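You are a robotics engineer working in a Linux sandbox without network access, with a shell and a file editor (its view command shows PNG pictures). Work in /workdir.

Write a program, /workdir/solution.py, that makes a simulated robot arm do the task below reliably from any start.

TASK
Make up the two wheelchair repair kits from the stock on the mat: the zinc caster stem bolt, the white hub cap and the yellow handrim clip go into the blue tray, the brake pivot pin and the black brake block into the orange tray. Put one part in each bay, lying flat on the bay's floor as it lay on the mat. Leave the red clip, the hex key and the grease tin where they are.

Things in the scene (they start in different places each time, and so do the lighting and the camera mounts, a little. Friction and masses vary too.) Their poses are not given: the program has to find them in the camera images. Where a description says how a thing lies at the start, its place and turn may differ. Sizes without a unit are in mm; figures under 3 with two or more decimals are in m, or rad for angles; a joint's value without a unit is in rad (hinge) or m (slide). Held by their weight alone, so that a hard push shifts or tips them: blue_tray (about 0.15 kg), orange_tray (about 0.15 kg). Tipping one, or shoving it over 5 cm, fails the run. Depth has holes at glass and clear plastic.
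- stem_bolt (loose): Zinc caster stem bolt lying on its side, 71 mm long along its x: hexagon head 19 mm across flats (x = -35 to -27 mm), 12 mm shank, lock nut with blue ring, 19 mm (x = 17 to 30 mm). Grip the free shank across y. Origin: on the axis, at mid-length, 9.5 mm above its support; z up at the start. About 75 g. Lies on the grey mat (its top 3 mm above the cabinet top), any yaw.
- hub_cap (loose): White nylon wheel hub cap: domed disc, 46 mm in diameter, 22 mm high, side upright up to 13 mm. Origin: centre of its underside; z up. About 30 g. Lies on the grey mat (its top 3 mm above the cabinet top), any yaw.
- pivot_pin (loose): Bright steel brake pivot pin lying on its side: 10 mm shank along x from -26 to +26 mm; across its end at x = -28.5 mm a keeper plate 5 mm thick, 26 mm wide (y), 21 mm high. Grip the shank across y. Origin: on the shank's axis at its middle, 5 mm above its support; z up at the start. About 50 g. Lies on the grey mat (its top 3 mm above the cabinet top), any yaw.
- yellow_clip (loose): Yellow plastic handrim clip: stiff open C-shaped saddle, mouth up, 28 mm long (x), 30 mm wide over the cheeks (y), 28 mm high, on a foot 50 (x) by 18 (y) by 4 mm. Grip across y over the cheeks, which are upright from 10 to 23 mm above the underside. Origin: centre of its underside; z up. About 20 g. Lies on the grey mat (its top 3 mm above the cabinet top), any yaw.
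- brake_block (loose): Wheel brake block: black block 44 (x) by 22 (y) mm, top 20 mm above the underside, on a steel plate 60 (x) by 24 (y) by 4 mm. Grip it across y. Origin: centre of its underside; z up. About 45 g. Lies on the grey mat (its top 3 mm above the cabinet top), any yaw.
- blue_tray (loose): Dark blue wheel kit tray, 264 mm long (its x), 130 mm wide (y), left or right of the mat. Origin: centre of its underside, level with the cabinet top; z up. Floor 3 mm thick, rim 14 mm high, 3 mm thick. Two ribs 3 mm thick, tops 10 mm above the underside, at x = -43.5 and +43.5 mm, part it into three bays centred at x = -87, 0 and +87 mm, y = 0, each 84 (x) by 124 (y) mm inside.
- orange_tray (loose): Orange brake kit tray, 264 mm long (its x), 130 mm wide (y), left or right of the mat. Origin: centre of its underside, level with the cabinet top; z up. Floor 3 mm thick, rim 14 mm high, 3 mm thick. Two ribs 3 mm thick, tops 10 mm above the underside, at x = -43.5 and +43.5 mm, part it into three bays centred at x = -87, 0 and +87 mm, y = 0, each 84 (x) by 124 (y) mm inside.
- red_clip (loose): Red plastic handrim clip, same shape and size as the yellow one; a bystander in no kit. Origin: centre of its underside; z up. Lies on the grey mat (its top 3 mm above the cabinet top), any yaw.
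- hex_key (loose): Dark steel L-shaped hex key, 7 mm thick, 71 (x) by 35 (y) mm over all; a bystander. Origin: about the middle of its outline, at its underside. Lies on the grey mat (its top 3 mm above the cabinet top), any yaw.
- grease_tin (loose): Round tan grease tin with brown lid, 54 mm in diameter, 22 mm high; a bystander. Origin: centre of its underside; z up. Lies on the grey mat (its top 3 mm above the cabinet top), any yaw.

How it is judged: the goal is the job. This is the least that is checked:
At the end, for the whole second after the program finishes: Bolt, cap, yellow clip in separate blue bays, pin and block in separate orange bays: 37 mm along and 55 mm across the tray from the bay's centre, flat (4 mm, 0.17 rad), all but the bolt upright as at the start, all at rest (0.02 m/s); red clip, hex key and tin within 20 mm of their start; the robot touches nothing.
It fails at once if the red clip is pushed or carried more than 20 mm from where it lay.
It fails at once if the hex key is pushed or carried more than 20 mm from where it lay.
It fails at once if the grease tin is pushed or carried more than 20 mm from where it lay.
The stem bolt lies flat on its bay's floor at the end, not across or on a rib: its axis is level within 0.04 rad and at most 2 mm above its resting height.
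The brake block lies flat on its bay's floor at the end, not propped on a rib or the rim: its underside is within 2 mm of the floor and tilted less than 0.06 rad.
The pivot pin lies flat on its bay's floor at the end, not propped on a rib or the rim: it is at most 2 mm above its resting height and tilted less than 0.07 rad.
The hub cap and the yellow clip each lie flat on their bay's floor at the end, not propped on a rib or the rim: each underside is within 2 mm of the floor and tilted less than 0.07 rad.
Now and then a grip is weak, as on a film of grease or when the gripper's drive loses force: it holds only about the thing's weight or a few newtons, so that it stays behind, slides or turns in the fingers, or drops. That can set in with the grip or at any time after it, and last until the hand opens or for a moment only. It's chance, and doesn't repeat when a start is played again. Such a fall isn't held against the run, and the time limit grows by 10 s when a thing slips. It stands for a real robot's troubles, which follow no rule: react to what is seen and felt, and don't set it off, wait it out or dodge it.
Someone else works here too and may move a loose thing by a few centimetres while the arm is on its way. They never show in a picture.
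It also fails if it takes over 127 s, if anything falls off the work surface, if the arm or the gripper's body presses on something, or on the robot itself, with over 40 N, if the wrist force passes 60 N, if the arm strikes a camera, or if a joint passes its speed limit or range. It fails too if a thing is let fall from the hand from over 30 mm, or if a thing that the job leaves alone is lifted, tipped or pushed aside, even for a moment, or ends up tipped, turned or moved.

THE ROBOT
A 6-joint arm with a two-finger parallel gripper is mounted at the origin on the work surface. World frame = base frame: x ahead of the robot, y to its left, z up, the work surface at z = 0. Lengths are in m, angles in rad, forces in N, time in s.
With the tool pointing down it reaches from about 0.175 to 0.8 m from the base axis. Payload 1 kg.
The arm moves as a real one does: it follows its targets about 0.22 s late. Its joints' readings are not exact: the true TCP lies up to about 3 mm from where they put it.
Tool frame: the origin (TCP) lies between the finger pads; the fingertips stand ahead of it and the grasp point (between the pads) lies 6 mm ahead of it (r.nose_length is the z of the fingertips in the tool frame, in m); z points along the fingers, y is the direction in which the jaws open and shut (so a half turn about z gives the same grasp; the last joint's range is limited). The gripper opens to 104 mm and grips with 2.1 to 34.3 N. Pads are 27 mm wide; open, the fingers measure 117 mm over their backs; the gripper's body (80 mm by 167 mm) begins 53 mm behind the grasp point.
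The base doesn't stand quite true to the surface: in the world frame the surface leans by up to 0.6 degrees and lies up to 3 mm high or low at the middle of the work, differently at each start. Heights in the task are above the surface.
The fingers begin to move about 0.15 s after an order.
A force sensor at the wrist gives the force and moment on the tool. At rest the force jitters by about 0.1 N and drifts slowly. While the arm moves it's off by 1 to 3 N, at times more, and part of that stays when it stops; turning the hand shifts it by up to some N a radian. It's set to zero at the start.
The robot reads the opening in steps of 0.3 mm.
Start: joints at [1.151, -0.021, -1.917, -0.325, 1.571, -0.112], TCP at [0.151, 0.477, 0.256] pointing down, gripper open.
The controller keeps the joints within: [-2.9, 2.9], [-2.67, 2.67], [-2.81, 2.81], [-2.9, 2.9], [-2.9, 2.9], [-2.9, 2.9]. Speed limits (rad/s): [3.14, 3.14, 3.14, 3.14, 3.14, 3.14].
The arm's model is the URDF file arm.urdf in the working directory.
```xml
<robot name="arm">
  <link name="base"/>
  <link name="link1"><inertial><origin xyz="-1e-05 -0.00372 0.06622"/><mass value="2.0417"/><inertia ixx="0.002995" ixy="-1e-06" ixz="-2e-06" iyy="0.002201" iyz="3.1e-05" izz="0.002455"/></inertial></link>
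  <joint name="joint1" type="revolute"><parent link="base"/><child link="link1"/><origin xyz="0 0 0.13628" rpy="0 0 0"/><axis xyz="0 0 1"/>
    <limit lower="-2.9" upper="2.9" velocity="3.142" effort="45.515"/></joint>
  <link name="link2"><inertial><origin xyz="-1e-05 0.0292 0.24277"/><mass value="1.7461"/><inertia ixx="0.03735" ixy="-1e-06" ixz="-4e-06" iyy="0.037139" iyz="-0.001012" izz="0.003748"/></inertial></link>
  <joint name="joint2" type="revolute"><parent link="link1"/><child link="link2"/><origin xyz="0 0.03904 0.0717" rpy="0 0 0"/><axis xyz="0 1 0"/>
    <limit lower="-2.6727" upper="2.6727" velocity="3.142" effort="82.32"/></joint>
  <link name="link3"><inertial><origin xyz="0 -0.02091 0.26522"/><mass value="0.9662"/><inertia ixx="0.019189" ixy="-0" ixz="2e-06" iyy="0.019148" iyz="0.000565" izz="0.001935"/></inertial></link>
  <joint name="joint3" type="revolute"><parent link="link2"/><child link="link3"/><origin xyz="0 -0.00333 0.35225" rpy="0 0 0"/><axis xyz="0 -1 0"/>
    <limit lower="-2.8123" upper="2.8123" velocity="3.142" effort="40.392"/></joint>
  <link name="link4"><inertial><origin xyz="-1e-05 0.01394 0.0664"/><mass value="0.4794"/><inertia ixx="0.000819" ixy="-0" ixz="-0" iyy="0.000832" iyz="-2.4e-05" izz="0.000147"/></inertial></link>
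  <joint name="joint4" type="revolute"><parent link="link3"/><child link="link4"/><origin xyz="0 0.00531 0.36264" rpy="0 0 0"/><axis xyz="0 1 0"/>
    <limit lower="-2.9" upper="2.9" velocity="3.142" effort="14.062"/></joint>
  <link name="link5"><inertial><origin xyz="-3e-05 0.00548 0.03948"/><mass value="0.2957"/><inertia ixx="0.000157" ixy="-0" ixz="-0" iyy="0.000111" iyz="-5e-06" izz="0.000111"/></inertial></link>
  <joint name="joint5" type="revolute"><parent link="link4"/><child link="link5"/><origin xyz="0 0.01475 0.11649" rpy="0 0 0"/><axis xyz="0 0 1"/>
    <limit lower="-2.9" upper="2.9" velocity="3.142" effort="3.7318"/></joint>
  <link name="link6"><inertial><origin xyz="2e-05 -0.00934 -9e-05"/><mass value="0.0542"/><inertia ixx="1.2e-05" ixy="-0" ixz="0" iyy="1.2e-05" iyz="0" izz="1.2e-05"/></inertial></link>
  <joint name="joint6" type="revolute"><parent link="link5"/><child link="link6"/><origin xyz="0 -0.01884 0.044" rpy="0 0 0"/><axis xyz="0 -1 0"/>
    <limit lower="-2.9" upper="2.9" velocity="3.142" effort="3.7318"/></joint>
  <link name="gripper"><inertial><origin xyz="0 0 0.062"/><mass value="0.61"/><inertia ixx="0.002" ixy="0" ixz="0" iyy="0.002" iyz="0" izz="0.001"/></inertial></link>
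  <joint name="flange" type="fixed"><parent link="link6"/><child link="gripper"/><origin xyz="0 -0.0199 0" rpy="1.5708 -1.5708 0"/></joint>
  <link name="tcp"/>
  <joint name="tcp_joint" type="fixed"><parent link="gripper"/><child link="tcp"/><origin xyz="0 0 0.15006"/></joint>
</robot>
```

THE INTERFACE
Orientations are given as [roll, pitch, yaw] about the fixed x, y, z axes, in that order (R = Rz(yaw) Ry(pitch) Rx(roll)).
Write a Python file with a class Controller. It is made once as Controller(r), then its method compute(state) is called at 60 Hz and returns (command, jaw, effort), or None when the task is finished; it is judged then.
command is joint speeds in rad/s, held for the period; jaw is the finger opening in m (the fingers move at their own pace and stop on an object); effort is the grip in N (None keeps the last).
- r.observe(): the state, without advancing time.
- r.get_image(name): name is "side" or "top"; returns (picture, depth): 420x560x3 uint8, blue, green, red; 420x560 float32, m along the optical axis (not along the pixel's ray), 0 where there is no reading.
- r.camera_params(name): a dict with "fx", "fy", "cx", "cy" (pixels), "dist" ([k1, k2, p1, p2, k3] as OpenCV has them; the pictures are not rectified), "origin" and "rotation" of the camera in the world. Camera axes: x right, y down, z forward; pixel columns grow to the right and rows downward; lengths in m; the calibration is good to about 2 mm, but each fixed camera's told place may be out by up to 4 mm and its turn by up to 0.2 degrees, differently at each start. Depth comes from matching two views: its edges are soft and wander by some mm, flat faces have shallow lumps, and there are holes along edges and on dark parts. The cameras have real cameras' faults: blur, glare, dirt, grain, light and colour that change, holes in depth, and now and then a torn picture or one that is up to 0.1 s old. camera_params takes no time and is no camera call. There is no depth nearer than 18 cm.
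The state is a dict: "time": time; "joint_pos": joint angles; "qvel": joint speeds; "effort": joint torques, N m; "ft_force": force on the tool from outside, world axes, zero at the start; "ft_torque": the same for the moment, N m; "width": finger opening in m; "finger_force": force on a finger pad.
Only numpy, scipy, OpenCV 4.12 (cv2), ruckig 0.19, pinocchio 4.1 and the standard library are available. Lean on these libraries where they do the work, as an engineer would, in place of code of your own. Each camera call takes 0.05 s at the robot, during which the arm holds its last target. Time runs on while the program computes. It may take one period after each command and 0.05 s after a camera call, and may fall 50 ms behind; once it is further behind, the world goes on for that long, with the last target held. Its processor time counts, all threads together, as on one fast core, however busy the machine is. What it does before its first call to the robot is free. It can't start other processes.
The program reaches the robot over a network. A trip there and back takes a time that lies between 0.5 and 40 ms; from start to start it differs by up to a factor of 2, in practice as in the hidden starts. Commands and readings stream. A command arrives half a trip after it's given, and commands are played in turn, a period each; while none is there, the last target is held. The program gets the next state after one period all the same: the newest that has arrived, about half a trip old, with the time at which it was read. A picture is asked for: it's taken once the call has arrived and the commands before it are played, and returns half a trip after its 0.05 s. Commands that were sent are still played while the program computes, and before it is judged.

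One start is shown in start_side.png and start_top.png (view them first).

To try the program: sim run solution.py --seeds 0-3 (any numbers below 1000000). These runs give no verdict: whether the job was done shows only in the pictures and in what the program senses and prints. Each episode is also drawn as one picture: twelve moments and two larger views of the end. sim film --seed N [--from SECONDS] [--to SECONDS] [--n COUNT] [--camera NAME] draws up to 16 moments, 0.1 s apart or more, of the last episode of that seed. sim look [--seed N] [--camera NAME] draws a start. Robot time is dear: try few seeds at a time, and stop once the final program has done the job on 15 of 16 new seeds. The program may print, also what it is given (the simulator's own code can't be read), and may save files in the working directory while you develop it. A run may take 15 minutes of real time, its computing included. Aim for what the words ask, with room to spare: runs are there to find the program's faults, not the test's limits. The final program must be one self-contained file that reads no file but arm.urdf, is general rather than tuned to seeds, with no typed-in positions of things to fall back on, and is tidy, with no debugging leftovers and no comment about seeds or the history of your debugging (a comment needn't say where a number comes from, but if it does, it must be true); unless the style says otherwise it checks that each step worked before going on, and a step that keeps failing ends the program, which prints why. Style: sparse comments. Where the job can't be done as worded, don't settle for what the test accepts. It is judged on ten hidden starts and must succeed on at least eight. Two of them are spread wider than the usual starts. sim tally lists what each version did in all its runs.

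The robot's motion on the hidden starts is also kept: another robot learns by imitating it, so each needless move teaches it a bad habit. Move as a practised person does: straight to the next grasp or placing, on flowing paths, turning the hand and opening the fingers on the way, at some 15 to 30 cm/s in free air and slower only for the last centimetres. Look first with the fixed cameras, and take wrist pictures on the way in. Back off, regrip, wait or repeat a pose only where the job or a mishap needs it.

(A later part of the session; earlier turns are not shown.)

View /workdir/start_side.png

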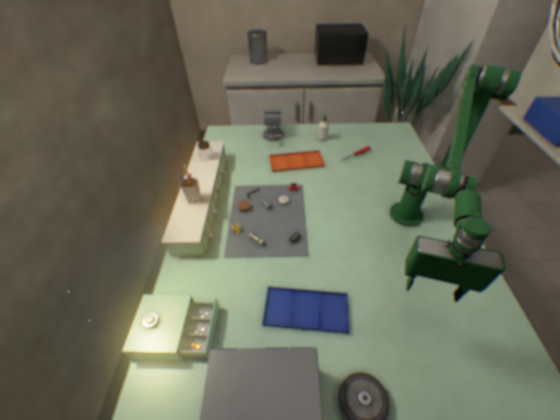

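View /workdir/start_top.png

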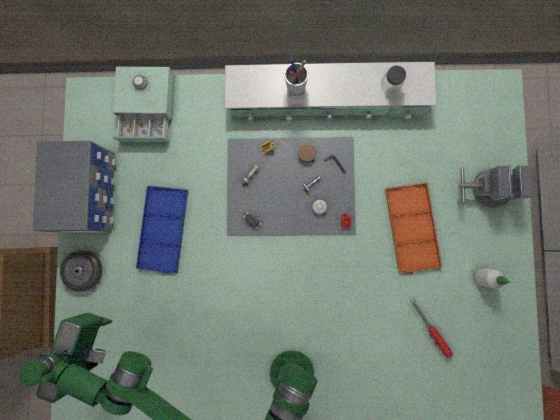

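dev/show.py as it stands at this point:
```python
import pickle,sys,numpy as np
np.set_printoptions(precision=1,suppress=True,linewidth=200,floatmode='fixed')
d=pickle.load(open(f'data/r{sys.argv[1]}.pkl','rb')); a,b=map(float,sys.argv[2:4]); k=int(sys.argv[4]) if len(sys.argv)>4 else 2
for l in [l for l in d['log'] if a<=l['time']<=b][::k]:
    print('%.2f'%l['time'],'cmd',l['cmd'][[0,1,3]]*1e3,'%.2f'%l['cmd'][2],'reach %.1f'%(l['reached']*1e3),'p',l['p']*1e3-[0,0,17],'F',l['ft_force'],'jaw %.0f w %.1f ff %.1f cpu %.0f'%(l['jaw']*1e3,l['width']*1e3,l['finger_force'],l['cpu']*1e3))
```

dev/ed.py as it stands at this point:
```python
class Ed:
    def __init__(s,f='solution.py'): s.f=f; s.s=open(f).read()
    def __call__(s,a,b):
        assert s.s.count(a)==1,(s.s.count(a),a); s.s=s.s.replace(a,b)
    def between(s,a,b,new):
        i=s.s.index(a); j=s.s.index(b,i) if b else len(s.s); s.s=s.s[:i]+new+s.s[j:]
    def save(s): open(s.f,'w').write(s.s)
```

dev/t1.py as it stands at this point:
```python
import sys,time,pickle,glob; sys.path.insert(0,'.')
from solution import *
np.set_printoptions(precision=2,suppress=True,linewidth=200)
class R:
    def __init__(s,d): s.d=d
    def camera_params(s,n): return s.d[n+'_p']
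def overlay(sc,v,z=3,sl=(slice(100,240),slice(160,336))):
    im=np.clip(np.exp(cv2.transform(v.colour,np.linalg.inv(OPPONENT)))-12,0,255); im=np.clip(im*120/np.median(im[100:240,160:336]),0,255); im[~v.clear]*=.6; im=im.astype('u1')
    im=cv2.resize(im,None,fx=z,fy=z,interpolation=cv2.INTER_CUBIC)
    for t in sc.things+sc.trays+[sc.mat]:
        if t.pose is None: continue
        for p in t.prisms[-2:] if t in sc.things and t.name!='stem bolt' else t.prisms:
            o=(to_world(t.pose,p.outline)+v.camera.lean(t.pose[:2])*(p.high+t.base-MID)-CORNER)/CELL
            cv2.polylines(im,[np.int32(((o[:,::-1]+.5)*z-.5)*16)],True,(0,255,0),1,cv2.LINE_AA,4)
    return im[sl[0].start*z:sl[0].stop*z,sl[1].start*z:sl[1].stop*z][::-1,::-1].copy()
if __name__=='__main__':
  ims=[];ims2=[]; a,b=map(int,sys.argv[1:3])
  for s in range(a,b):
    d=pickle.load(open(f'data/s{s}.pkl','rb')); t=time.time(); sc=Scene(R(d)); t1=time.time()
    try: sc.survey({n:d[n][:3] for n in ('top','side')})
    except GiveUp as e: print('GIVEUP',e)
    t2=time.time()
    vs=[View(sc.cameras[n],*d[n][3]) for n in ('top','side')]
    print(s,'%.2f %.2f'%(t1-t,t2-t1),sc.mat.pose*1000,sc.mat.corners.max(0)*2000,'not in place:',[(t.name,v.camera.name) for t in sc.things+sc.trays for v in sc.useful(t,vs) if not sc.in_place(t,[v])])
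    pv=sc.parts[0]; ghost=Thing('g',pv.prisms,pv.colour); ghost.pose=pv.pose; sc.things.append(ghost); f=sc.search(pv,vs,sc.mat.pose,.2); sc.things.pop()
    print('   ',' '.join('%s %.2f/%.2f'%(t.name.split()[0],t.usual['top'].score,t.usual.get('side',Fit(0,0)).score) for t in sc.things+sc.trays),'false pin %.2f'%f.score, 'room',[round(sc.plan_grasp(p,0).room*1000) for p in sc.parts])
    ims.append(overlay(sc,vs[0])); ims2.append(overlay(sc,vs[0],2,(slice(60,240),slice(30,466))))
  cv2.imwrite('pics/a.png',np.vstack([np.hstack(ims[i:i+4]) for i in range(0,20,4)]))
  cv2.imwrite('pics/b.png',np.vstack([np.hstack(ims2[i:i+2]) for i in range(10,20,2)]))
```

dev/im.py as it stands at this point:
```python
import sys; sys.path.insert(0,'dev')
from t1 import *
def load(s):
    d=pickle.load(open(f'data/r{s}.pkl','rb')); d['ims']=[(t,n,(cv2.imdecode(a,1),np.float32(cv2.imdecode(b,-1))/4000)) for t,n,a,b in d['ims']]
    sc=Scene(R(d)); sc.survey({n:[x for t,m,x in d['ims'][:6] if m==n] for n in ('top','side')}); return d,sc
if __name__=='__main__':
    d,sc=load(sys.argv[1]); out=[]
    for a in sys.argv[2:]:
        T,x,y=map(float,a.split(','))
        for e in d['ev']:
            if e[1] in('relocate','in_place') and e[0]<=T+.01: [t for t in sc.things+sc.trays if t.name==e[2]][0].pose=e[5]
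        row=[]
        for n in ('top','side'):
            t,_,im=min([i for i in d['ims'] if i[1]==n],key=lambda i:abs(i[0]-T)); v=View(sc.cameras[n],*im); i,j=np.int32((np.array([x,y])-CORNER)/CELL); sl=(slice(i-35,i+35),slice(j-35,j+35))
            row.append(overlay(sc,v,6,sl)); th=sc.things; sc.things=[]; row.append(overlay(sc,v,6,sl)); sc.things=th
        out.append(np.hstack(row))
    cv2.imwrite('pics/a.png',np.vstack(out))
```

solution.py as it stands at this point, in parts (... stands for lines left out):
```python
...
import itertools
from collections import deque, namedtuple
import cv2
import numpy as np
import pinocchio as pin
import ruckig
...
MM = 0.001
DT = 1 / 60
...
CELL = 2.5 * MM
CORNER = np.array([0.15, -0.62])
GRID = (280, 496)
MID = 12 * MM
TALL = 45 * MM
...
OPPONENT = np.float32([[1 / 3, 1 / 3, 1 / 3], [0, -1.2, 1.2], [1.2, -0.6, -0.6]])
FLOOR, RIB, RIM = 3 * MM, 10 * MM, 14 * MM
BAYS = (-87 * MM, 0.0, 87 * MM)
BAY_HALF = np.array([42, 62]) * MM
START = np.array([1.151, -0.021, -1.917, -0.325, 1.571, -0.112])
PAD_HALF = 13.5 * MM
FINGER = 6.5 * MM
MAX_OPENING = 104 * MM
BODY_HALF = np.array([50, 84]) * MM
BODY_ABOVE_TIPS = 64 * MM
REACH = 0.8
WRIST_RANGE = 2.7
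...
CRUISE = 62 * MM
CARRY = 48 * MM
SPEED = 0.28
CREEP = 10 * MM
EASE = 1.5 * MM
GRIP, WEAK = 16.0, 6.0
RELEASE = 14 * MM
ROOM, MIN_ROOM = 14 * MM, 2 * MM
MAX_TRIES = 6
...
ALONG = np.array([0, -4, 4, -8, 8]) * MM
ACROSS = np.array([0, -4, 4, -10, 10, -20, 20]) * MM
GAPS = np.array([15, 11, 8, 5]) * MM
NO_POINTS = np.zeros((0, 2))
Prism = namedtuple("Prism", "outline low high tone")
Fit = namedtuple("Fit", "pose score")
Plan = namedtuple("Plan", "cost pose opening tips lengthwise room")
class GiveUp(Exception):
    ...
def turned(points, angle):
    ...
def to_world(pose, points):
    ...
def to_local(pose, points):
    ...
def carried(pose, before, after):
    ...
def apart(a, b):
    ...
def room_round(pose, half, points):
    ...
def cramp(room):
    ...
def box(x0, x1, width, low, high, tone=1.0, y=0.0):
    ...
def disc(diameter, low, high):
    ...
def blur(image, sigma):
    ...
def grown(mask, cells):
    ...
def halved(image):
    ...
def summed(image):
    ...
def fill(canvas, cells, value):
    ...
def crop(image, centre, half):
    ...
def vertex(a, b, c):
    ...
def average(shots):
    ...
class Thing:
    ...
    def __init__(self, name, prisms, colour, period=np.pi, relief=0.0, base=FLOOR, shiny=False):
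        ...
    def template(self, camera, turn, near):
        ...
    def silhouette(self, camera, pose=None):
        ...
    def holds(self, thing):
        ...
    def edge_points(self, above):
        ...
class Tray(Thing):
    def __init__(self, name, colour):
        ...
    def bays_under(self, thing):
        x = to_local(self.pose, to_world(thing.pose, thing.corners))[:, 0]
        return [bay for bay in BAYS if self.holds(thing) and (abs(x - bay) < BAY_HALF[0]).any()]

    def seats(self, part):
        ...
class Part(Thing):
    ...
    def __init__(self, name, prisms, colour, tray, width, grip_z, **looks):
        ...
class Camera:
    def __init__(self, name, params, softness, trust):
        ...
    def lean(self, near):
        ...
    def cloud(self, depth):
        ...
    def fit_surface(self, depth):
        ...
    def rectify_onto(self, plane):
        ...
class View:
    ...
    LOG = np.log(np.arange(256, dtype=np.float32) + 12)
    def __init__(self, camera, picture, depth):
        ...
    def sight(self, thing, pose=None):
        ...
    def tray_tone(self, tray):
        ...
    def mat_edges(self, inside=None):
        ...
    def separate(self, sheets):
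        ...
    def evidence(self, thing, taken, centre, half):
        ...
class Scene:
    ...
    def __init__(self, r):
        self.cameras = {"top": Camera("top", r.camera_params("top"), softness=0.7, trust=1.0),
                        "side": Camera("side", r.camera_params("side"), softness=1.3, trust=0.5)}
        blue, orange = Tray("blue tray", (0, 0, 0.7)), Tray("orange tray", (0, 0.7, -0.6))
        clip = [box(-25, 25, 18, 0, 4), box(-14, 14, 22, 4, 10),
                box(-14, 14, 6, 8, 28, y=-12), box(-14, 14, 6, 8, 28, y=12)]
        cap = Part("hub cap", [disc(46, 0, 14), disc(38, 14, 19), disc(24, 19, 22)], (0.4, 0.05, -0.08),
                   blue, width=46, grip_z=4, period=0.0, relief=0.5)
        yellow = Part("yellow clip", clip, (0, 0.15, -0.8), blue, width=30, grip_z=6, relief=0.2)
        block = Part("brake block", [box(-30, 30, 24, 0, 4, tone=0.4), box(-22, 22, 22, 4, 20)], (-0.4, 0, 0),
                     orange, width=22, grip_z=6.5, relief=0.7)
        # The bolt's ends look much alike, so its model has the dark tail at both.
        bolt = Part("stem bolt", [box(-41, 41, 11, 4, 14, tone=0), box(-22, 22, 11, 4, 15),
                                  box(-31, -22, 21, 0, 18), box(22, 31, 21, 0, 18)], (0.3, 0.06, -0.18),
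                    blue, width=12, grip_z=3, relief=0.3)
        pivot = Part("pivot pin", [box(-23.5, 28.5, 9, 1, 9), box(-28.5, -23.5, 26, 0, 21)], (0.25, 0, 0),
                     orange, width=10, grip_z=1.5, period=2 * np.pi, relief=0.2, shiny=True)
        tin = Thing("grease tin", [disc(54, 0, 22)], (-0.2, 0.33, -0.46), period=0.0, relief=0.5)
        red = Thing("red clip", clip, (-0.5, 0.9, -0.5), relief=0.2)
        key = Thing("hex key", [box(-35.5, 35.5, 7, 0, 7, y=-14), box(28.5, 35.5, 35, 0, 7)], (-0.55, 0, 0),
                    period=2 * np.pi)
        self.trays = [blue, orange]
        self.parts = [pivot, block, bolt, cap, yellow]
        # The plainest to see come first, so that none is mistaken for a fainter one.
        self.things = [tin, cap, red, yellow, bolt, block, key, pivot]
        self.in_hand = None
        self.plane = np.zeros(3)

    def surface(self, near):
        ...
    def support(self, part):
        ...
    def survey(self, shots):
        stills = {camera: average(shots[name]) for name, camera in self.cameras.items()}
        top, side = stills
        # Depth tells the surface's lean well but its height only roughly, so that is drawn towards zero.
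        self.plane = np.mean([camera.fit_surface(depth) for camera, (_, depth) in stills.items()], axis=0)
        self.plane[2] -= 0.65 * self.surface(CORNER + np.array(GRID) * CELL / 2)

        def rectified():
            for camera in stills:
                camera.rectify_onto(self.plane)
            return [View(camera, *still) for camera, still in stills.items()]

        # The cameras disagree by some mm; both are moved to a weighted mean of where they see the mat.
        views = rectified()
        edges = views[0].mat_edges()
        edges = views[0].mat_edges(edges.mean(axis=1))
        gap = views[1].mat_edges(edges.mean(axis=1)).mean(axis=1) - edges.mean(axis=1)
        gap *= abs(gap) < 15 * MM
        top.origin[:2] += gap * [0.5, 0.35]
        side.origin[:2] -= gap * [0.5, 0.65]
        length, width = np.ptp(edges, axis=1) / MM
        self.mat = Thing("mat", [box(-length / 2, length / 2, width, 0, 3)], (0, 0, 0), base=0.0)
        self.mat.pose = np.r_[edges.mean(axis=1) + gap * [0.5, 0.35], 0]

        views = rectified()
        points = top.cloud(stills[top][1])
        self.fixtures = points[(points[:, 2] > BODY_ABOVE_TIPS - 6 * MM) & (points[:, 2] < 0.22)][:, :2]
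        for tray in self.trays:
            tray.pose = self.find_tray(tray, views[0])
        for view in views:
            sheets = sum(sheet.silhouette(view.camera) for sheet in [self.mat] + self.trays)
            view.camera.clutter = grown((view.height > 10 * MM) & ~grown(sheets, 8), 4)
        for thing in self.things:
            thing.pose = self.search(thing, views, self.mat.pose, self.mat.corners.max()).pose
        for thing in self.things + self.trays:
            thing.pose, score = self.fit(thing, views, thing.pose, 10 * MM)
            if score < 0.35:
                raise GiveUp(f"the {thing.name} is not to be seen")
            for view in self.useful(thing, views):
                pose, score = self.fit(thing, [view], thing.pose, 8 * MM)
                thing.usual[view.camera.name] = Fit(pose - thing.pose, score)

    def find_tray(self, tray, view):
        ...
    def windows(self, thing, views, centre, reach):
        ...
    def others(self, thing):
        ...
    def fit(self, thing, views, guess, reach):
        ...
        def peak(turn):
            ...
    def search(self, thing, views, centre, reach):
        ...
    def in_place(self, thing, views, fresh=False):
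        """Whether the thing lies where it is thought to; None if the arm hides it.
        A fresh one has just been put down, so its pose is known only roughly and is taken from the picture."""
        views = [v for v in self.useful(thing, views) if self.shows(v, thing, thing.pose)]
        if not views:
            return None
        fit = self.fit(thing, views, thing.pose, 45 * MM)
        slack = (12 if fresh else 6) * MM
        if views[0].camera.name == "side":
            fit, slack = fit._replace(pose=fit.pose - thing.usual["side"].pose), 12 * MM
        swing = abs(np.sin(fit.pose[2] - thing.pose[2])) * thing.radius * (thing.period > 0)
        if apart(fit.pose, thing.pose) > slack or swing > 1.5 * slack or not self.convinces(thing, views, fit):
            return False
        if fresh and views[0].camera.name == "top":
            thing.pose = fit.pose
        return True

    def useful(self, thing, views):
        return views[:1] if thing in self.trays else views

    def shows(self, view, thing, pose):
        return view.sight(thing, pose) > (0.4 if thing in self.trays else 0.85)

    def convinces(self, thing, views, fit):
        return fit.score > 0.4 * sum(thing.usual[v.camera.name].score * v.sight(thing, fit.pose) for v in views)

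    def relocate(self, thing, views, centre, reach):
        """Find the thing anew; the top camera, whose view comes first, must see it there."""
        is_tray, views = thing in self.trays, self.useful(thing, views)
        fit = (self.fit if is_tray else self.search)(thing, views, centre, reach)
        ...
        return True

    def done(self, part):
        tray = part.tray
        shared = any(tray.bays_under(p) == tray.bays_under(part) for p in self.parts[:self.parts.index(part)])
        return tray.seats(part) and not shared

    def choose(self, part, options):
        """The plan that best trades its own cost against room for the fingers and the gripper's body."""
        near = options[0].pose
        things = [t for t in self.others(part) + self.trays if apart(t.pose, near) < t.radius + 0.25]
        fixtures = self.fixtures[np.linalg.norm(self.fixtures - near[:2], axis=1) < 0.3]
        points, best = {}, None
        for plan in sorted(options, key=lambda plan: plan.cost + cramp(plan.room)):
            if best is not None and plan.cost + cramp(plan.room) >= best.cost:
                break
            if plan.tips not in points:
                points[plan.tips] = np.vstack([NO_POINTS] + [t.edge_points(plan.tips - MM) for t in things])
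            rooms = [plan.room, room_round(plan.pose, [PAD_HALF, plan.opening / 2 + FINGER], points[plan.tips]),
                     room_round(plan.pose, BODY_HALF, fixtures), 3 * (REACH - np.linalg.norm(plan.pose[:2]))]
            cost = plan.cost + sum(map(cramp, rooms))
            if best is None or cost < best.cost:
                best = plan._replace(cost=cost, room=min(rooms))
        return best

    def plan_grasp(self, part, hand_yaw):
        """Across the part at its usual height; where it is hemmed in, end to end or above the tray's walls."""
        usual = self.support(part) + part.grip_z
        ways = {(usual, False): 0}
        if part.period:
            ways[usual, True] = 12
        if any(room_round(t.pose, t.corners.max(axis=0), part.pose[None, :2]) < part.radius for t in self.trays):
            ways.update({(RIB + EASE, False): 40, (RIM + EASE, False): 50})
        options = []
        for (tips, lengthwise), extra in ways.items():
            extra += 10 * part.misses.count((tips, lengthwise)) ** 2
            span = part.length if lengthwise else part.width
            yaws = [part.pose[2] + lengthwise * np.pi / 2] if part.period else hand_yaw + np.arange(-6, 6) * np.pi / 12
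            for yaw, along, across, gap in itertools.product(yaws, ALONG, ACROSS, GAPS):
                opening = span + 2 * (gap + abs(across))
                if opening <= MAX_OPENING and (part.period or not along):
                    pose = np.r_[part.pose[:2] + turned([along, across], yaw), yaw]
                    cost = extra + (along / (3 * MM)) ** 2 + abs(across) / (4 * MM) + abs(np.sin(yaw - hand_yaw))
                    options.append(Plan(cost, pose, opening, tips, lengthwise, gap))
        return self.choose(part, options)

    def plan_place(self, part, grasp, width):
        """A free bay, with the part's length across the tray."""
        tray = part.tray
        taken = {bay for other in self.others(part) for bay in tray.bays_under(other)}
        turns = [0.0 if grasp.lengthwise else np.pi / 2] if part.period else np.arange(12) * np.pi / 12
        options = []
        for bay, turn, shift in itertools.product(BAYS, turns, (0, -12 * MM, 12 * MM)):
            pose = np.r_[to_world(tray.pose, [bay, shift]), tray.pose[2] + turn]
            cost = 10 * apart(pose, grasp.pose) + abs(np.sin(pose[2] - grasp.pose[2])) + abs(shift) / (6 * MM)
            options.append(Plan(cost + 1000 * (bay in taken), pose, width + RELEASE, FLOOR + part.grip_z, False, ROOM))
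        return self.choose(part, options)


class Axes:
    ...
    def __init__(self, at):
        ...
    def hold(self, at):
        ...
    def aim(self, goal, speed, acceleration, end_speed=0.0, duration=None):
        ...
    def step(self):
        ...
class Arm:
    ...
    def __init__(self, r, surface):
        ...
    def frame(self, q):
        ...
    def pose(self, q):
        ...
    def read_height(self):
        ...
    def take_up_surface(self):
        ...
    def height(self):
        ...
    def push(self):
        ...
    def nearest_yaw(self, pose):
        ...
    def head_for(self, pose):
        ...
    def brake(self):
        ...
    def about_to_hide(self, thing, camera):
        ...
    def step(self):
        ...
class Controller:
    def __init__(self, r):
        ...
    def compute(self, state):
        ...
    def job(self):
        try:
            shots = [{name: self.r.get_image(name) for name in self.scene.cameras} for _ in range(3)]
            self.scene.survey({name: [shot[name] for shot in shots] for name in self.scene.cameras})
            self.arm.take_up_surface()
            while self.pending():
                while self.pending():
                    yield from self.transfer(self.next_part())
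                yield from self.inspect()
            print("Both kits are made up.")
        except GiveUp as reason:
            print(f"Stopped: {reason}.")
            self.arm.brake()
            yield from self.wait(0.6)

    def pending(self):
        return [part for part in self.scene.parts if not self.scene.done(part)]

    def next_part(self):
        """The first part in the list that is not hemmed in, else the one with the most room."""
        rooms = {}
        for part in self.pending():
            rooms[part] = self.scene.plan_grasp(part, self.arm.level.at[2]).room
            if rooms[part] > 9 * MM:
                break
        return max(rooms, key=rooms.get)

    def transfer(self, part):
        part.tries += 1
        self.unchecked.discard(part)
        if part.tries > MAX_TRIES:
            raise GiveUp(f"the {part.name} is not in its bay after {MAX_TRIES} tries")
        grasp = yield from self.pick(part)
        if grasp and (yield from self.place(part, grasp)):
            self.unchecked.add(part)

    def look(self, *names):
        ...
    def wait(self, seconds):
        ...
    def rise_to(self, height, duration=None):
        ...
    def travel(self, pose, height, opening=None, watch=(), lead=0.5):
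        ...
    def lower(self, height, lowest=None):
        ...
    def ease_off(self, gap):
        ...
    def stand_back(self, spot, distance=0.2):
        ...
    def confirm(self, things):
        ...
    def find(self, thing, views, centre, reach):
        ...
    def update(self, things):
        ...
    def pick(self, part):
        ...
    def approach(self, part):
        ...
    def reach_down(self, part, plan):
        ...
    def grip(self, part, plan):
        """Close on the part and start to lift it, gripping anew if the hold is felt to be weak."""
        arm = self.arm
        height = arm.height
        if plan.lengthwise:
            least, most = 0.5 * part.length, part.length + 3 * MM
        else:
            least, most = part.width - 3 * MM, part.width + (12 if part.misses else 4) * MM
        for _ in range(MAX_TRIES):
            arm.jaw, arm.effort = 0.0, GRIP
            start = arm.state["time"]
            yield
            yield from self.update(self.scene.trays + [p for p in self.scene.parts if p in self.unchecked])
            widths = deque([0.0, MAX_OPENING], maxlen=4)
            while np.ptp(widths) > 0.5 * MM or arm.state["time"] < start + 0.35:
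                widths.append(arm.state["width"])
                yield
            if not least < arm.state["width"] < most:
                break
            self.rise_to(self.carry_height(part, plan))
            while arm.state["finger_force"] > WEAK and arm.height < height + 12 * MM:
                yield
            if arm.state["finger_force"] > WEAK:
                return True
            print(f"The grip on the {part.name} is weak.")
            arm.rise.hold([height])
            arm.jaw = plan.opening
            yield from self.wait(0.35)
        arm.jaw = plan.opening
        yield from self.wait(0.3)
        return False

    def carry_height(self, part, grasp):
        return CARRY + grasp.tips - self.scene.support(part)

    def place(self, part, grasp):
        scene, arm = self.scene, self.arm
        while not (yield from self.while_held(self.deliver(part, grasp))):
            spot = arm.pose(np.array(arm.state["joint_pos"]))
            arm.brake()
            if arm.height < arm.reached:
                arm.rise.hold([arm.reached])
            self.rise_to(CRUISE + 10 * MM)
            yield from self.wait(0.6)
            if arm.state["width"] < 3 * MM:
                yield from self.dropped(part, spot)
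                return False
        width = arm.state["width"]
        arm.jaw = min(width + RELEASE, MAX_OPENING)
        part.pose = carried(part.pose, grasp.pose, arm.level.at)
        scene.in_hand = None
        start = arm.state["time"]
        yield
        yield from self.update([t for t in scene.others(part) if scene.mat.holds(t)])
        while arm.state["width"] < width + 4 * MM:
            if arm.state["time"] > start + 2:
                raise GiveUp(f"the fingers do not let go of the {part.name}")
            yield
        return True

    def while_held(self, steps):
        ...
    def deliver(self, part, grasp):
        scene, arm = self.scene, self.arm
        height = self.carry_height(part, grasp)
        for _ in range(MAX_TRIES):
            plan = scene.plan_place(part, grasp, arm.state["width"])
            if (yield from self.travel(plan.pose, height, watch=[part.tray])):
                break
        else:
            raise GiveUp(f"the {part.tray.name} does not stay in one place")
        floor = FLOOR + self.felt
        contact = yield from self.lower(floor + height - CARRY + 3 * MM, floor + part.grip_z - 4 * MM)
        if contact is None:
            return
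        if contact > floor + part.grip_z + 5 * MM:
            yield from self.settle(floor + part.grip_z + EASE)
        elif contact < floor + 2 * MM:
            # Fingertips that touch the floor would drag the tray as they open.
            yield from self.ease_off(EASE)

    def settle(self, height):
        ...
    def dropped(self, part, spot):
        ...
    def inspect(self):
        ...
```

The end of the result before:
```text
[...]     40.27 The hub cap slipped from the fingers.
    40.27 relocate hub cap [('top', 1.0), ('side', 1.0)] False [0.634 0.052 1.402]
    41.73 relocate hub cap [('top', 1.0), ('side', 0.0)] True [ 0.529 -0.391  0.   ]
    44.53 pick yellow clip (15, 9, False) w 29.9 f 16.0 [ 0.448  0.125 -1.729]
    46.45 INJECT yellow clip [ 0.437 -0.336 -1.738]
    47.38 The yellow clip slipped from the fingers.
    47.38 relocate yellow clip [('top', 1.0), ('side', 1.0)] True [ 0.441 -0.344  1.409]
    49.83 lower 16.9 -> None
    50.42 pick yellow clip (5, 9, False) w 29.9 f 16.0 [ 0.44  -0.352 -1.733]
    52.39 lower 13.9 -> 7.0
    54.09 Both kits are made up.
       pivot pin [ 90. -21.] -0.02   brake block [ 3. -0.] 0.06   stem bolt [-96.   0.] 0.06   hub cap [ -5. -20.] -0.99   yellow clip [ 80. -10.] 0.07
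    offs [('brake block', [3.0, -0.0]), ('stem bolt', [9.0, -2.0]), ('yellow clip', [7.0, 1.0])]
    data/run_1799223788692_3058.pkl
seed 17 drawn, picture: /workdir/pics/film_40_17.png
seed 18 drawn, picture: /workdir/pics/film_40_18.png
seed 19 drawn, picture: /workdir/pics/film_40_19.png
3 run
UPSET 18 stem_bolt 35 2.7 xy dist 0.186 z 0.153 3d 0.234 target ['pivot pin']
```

```bash
cd /workdir; python3 dev/show.py 18 7.3 9.9 4; sim film --seed 18 --from 7.3 --to 10.3 --n 12; python3 dev/im.py 18 11.86,.6,.3 41.29,.483,-.215 69,.49,-.26
```

View /workdir/pics/a.png

```text
7.31 cmd [628.6 222.4  49.5] 1.29 reach 49.5 p [631.5 159.5  52.5] F [-0.6 -2.0 -1.3] jaw 0 w 9.6 ff 16.0 cpu 0
7.38 cmd [627.9 241.1  49.5] 1.36 reach 49.5 p [630.7 178.1  52.6] F [ 1.6 -0.0 -2.7] jaw 0 w 9.6 ff 16.0 cpu 0
7.44 cmd [627.2 259.4  49.5] 1.41 reach 49.5 p [630.0 196.7  52.7] F [0.0 1.0 0.4] jaw 0 w 9.6 ff 16.0 cpu 0
7.56 cmd [626.5 276.0  49.3] 1.47 reach 49.5 p [628.5 228.8  52.9] F [ 0.5 -0.5 -0.6] jaw 0 w 10.4 ff 0.0 cpu 0
7.62 cmd [625.9 290.0  48.1] 1.51 reach 49.5 p [627.1 245.5  53.3] F [1.0 1.1 0.6] jaw 0 w 12.9 ff 0.0 cpu 0
7.69 cmd [625.5 301.1  44.9] 1.55 reach 49.4 p [626.7 259.2  53.3] F [ 0.6 -1.1 -0.0] jaw 0 w 12.3 ff 0.0 cpu 0
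7.76 cmd [625.2 309.3  39.6] 1.57 reach 48.9 p [626.4 271.6  52.6] F [ 0.4 -0.2 -0.3] jaw 0 w 8.5 ff 16.0 cpu 0
7.83 cmd [625.0 314.6  32.9] 1.59 reach 47.3 p [626.4 283.5  51.3] F [ 0.2 -1.0  0.4] jaw 0 w 8.5 ff 16.0 cpu 0
7.89 cmd [624.9 317.1  25.9] 1.60 reach 44.2 p [626.3 294.4  48.9] F [ 0.9 -0.7  1.3] jaw 0 w 8.5 ff 16.0 cpu 0
7.96 cmd [624.8 317.7  19.5] 1.60 reach 39.7 p [625.5 303.8  44.2] F [-0.2 -1.5  0.8] jaw 0 w 8.5 ff 16.0 cpu 0
8.03 cmd [624.8 317.7  14.8] 1.60 reach 34.0 p [624.7 310.6  38.0] F [ 0.4 -0.2  1.6] jaw 0 w 8.5 ff 16.0 cpu 0
8.09 cmd [624.8 317.7  12.3] 1.60 reach 28.1 p [624.9 313.9  31.9] F [-0.2 -0.6  2.0] jaw 0 w 8.5 ff 16.0 cpu 0
8.16 cmd [624.8 317.7  11.1] 1.60 reach 22.6 p [625.6 315.3  26.7] F [-0.5 -0.2  4.3] jaw 0 w 8.8 ff 16.0 cpu 0
8.22 cmd [624.8 317.7  21.7] 1.60 reach 18.3 p [626.1 316.1  22.6] F [ 0.9 -0.6  2.4] jaw 0 w 9.0 ff 5.9 cpu 0
8.29 cmd [624.8 317.7  21.2] 1.60 reach 15.3 p [625.1 316.7  18.6] F [-0.2 -0.2  0.4] jaw 0 w 9.0 ff 6.0 cpu 0
8.36 cmd [624.8 317.7  20.2] 1.60 reach 17.1 p [625.1 316.8  18.7] F [-0.0 -0.4  1.8] jaw 0 w 9.0 ff 6.0 cpu 0
8.43 cmd [624.8 317.7  19.2] 1.60 reach 18.9 p [624.6 317.1  18.6] F [ 0.2 -0.5  1.3] jaw 0 w 9.0 ff 6.0 cpu 0
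8.49 cmd [624.8 317.7  18.2] 1.60 reach 19.5 p [624.5 317.3  19.0] F [ 0.5 -0.6  0.9] jaw 0 w 9.0 ff 6.0 cpu 0
8.56 cmd [624.8 317.7  17.2] 1.60 reach 19.4 p [624.5 317.3  19.2] F [ 0.1 -0.4  1.2] jaw 0 w 9.0 ff 6.0 cpu 1
8.62 cmd [624.8 317.7  16.2] 1.60 reach 18.9 p [624.5 317.3  19.2] F [ 0.2 -0.4  1.3] jaw 0 w 9.0 ff 6.0 cpu 0
8.69 cmd [624.8 317.7  15.2] 1.60 reach 18.2 p [624.6 317.3  19.3] F [-0.4 -0.6  1.1] jaw 0 w 9.0 ff 6.0 cpu 0
8.76 cmd [624.8 317.7  14.2] 1.60 reach 17.4 p [624.9 317.5  19.6] F [-0.2 -0.4  1.1] jaw 0 w 9.0 ff 6.0 cpu 0
8.82 cmd [624.8 317.7  13.2] 1.60 reach 16.5 p [625.2 317.8  19.7] F [ 0.1 -0.5  1.3] jaw 0 w 9.0 ff 6.0 cpu 0
8.89 cmd [624.8 317.7  12.2] 1.60 reach 15.6 p [625.2 318.0  19.0] F [-0.1 -0.7  1.0] jaw 0 w 9.0 ff 6.0 cpu 0
8.96 cmd [624.8 317.7  11.2] 1.60 reach 14.6 p [625.2 318.1  18.1] F [-0.3 -0.7  1.7] jaw 0 w 9.0 ff 6.0 cpu 0
9.03 cmd [624.8 317.7  10.2] 1.60 reach 13.6 p [625.2 318.4  17.1] F [-0.2 -0.5  2.0] jaw 0 w 9.0 ff 6.0 cpu 0
9.09 cmd [624.8 317.7   9.5] 1.60 reach 12.6 p [625.1 318.7  15.9] F [-0.0 -0.3  1.9] jaw 0 w 9.0 ff 6.0 cpu 0
9.16 cmd [624.8 317.7   9.4] 1.60 reach 11.7 p [624.5 319.6  14.6] F [ 0.6 -0.5  1.5] jaw 0 w 9.0 ff 6.0 cpu 0
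9.22 cmd [624.8 317.7   9.4] 1.60 reach 10.8 p [624.2 319.9  13.4] F [-0.4  0.1  1.3] jaw 0 w 9.0 ff 6.0 cpu 0
9.29 cmd [624.8 317.7  11.8] 1.60 reach 10.2 p [624.2 319.9  12.6] F [-0.1  0.4  1.6] jaw 23 w 9.0 ff 6.0 cpu 0
9.41 cmd [624.8 317.7  11.8] 1.60 reach 9.8 p [624.3 319.7  12.3] F [-0.5  0.2  1.6] jaw 23 w 9.0 ff 6.0 cpu 2
9.53 cmd [624.8 317.7  11.8] 1.60 reach 10.2 p [624.6 318.3  11.9] F [-0.1 -0.5  0.4] jaw 23 w 19.2 ff 0.0 cpu 20
9.59 cmd [624.8 317.7  12.4] 1.60 reach 10.9 p [624.8 317.4  11.7] F [-0.2 -0.4  0.1] jaw 23 w 22.2 ff 0.0 cpu 1
9.66 cmd [624.8 317.7  15.3] 1.60 reach 11.3 p [625.2 316.5  11.8] F [ 0.2 -0.4  0.4] jaw 23 w 22.7 ff 0.0 cpu 0
9.72 cmd [624.8 317.7  22.0] 1.60 reach 11.7 p [625.7 315.4  12.2] F [-0.4 -0.4 -0.1] jaw 23 w 23.0 ff 0.0 cpu 0
9.79 cmd [624.8 317.3  31.4] 1.60 reach 13.2 p [625.9 314.9  14.1] F [-0.3  0.6 -0.5] jaw 23 w 23.0 ff 0.0 cpu 1
9.86 cmd [624.9 315.2  41.9] 1.60 reach 16.7 p [625.6 315.3  17.8] F [-0.4 -0.5 -0.1] jaw 23 w 23.0 ff 0.0 cpu 0
picture: /workdir/pics/part_0_18.png
```

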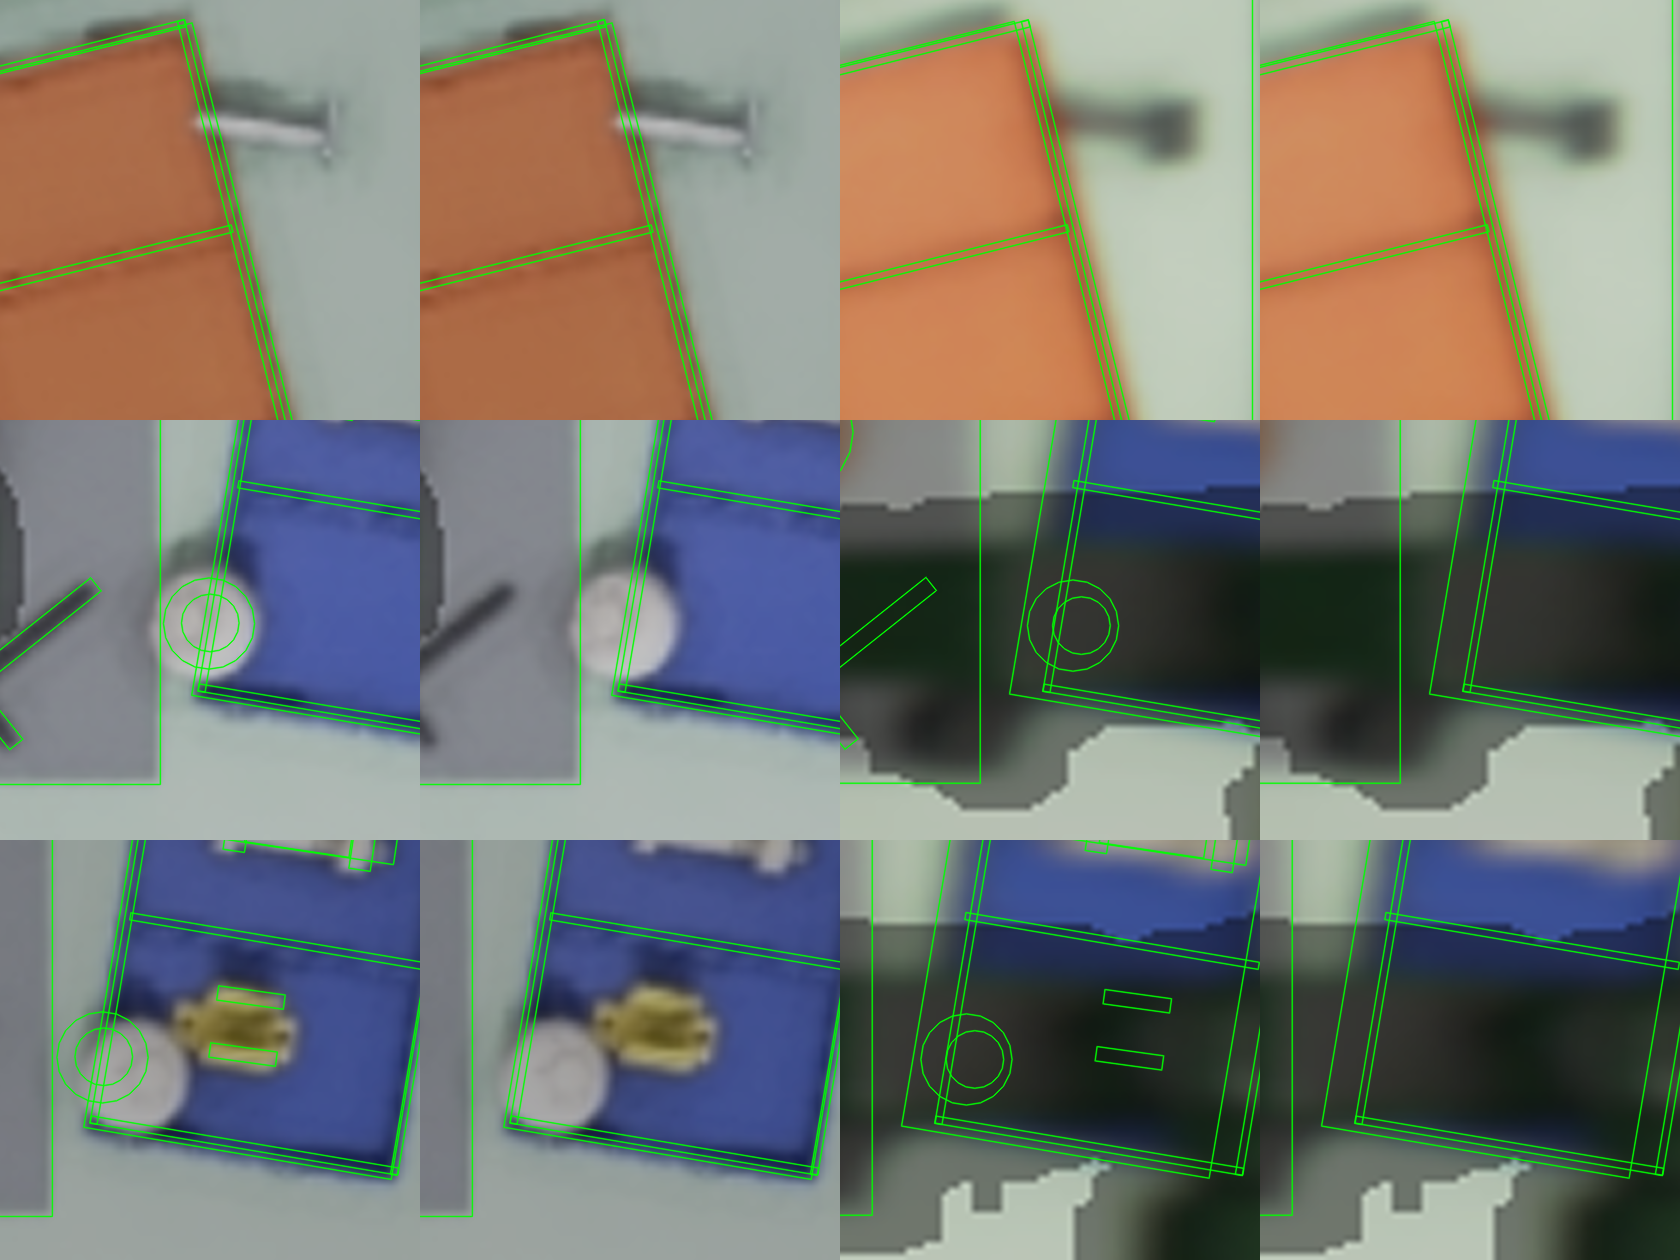

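```bash
cd /workdir; python3 - <<'E'
import sys; sys.path.insert(0,'dev')
from ed import Ed
rep=Ed()
rep("box(-23.5, 28.5, 9, 1, 9), box(-28.5, -23.5, 26, 0, 21)","box(-21, 31, 9, 1, 9), box(-26, -21, 26, 0, 21)")
rep('''        x = to_local(self.pose, to_world(thing.pose, thing.corners))[:, 0]
        return [bay for bay in BAYS if self.holds(thing) and (abs(x - bay) < BAY_HALF[0]).any()]
''','''        corners = to_local(self.pose, to_world(thing.pose, thing.corners))
        return [bay for bay in BAYS if (abs(corners - [bay, 0]) < BAY_HALF).all(axis=1).any()]
''')
rep('''        shared = any(tray.bays_under(p) == tray.bays_under(part) for p in self.parts[:self.parts.index(part)])
        return tray.seats(part) and not shared
''','''        earlier = [p for p in self.parts[:self.parts.index(part)] if p.tray is tray and tray.seats(p)]
        return tray.seats(part) and tray.bays_under(part) not in map(tray.bays_under, earlier)
''')
rep('''    def choose(self, part, options):
''','''    def choose(self, part, options, lying=False):
''')
rep('''            if plan.tips not in points:
                points[plan.tips] = np.vstack([NO_POINTS] + [t.edge_points(plan.tips - MM) for t in things])
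            rooms = [plan.room, room_round(plan.pose, [PAD_HALF, plan.opening / 2 + FINGER], points[plan.tips]),
                     room_round(plan.pose, BODY_HALF, fixtures), 3 * (REACH - np.linalg.norm(plan.pose[:2]))]
''','''            if plan.tips not in points:
                points[plan.tips] = np.vstack([NO_POINTS] + [t.edge_points(plan.tips - MM) for t in things])
            # Each finger sweeps from its open place to the part; a wall under a lying part is not in its way.
            inner = lying * (part.length if plan.lengthwise else part.width) / 2
            outer = plan.opening / 2 + FINGER
            fingers = min(room_round(carried([0, side * (inner + outer) / 2, 0], np.zeros(3), plan.pose),
                                     [PAD_HALF, (outer - inner) / 2], points[plan.tips]) for side in (-1, 1))
            rooms = [plan.room, fingers, room_round(plan.pose, BODY_HALF, fixtures),
                     3 * (REACH - np.linalg.norm(plan.pose[:2]))]
''')
rep("room_round(carried([0, side * (inner + outer) / 2, 0], np.zeros(3), plan.pose),","room_round(np.r_[to_world(plan.pose, [0, side * (inner + outer) / 2]), plan.pose[2]],")
rep('''                    options.append(Plan(cost, pose, opening, tips, lengthwise, gap))
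        return self.choose(part, options)
''','''                    options.append(Plan(cost, pose, opening, tips, lengthwise, gap))
        return self.choose(part, options, lying=True)
''')
rep('''    def plan_place(self''','''    def tallest_between(self, part, a, b):
        """The height of the tallest thing that the part passes over on the way from a to b."""
        way = np.r_[(a[:2] + b[:2]) / 2, np.arctan2(b[1] - a[1], b[0] - a[0])]
        return max([RIM] + [t.base + t.prisms[-1].high for t in self.others(part)
                            if room_round(way, [apart(a, b) / 2, 0], t.pose[None, :2]) < t.radius + part.width / 2])

    def plan_place(self''')
rep('''        height = self.carry_height(part, grasp)
        for _ in range(MAX_TRIES):
            plan = scene.plan_place(part, grasp, arm.state["width"])
''','''        held_at = grasp.tips - scene.support(part)
        for _ in range(MAX_TRIES):
            plan = scene.plan_place(part, grasp, arm.state["width"])
            # High enough to clear things even if the part turns in the fingers and hangs down.
            height = max(CARRY + held_at, scene.tallest_between(part, arm.level.at, plan.pose) + part.radius)
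''')
rep("floor + height - CARRY + 3 * MM","floor + held_at + 3 * MM")
rep("self.rise_to(self.carry_height(part, plan))","self.rise_to(CARRY + part.grip_z)")
rep.between("    def carry_height","    def place(self","")
rep.between("    def next_part","    def transfer",'''    def next_part(self):
        """The first part still to do, unless it is hemmed in and one beside it has more room."""
        def room(part):
            return min(self.scene.plan_grasp(part, self.arm.level.at[2]).room, 9 * MM)

        pending = self.pending()
        close = [part for part in pending if apart(part.pose, pending[0].pose) < 0.1]
        return max(close, key=room) if len(close) > 1 else close[0]

''')
rep.between("        views = [v for v in self.useful(thing, views) if self.shows","    def useful",'''        views = [v for v in self.useful(thing, views)
                 if self.shows(v, thing, thing.pose) and thing.usual[v.camera.name].score > 0.15]
        if not views:
            return None
        from_top = views[0].camera.name == "top"
        slack = (6 if from_top and not fresh else 12) * MM
        for reach, share in ((slack + 5 * MM, 0.7), (45 * MM, 0.4)):
            fit = self.fit(thing, views, thing.pose, reach)
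            pose = fit.pose if from_top else fit.pose - thing.usual["side"].pose
            swing = abs(np.sin(pose[2] - thing.pose[2])) * thing.radius * (thing.period > 0)
            if apart(pose, thing.pose) < slack and swing < 1.5 * slack and self.convinces(thing, views, fit, share):
                if fresh and from_top:
                    thing.pose = pose
                return True
        return False

''')
rep("def convinces(self, thing, views, fit):\n        return fit.score > 0.4 *","def convinces(self, thing, views, fit, share=0.4):\n        return fit.score > share *")
rep('''            if score < 0.35:
''','''            if score < 0.3 and thing in self.parts + self.trays:
''')
rep('''        stills = {camera: average(shots[name]) for name, camera in self.cameras.items()}
''','''        stills = {camera: average([shot[name] for shot in shots]) for name, camera in self.cameras.items()}
''')
rep('''            shots = [{name: self.r.get_image(name) for name in self.scene.cameras} for _ in range(3)]
            self.scene.survey({name: [shot[name] for shot in shots] for name in self.scene.cameras})
            self.arm.take_up_surface()
''','''            self.survey()
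''')
rep('''    def pending(self):''','''    def survey(self):
        for tries_left in (2, 1, 0):
            try:
                self.scene.survey([{name: self.r.get_image(name) for name in self.scene.cameras} for _ in range(3)])
                return
            except GiveUp:
                if not tries_left:
                    raise
            finally:
                self.arm.take_up_surface()

    def pending(self):''')
rep('''        for thing in self.things:
            thing.pose = self.search(''','''        for thing in self.things:
            thing.pose = None
        for thing in self.things:
            thing.pose = self.search(''')
rep.save()
E
sed -i "s/sc.survey({n:d\[n\]\[:3\] for n in ('top','side')})/sc.survey([{n:d[n][i] for n in ('top','side')} for i in range(3)])/" dev/t1.py
sed -i "s/sc.survey({n:\[x for t,m,x in d\['ims'\]\[:6\] if m==n\] for n in ('top','side')})/sc.survey([{m:x for t,m,x in d['ims'][i:i+2]} for i in (0,2,4)])/" dev/im.py
cat > dev/t4.py <<'E'
import sys; sys.path.insert(0,'dev')
from t1 import *
from multiprocessing import Pool
def one(s):
    d=pickle.load(open(f'data/s{s}.pkl','rb')); S=lambda d:[{n:d[n][i] for n in ('top','side')} for i in range(3)]
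    sc=Scene(R(d)); sc.survey(S(d)); out=[]; rng=np.random.default_rng(s)
    for tg in [sc.parts[0],sc.parts[1],sc.parts[2],sc.parts[4],sc.trays[0],sc.trays[1]]:
        c=sc.cameras['top']; xy=tg.pose[:2]+(rng.normal(0,.05,2) if tg in sc.trays else 0); i,j=np.int32((xy-CORNER)/CELL); u,v=c.maps[0][i,j],c.maps[1][i,j]
        yy,xx=np.mgrid[:420,:560]; a=(.8*np.exp(-(((xx-u)**2+(yy-v)**2)/35**2)**1.5))[...,None]
        e=dict(d); e['top']=[]
        for im,z in d['top']:
            f=im.astype('f4'); e['top'].append((np.clip(f*(1-a)+a*(.5*blur(f,25)+.5*f.mean())+a*rng.normal(0,1.5,f.shape),0,255).astype('u1'),z))
        s2=Scene(R(d))
        try: s2.survey(S(e))
        except GiveUp as x: out.append((tg.name,str(x))); continue
        vs=[View(s2.cameras[n],*e[n][3]) for n in ('top','side')]
        for t,t2 in zip(sc.things+sc.trays,s2.things+s2.trays):
            err=apart(t.pose,t2.pose); sw=abs(np.sin(t.pose[2]-t2.pose[2]))*(t.period>0)
            if err>.004 or sw>(.03 if t in sc.trays else .15): out.append((tg.name,t.name,round(err*1e3),round(float(sw),2)))
            if s2.in_place(t2,vs[:1]) is False: out.append((tg.name,t.name,'alarm',s2.in_place(t2,vs)))
    return s,out
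with Pool(4) as p:
    for r in p.map(one,range(20)): print(*r)
E
OPENBLAS_NUM_THREADS=1 python3 dev/t4.py
```

```text
0 [('blue tray', 'the blue tray is not to be seen')]
1 []
2 []
3 []
4 []
5 [('blue tray', 'the blue tray is not to be seen')]
6 []
7 []
8 []
9 [('orange tray', 'the yellow clip is not to be seen')]
10 []
11 [('stem bolt', 'stem bolt', 4, 0.0), ('orange tray', 'the hub cap is not to be seen')]
12 [('yellow clip', 'hex key', 220, 0.51), ('yellow clip', 'pivot pin', 4, 0.02)]
13 []
14 [('stem bolt', 'brake block', 0, 0.15), ('blue tray', 'the blue tray is not to be seen'), ('orange tray', 'the yellow clip is not to be seen')]
15 [('orange tray', 'the yellow clip is not to be seen')]
16 [('stem bolt', 'stem bolt', 303, 0.98), ('stem bolt', 'pivot pin', 303, 0.92), ('blue tray', 'the blue tray is not to be seen')]
17 []
18 [('orange tray', 'grease tin', 260, 0.0), ('orange tray', 'red clip', 231, 0.69), ('orange tray', 'hex key', 381, 0.79), ('orange tray', 'pivot pin', 390, 0.03)]
19 [('pivot pin', 'brake block', 2, 0.15), ('blue tray', 'the blue tray is not to be seen')]
```

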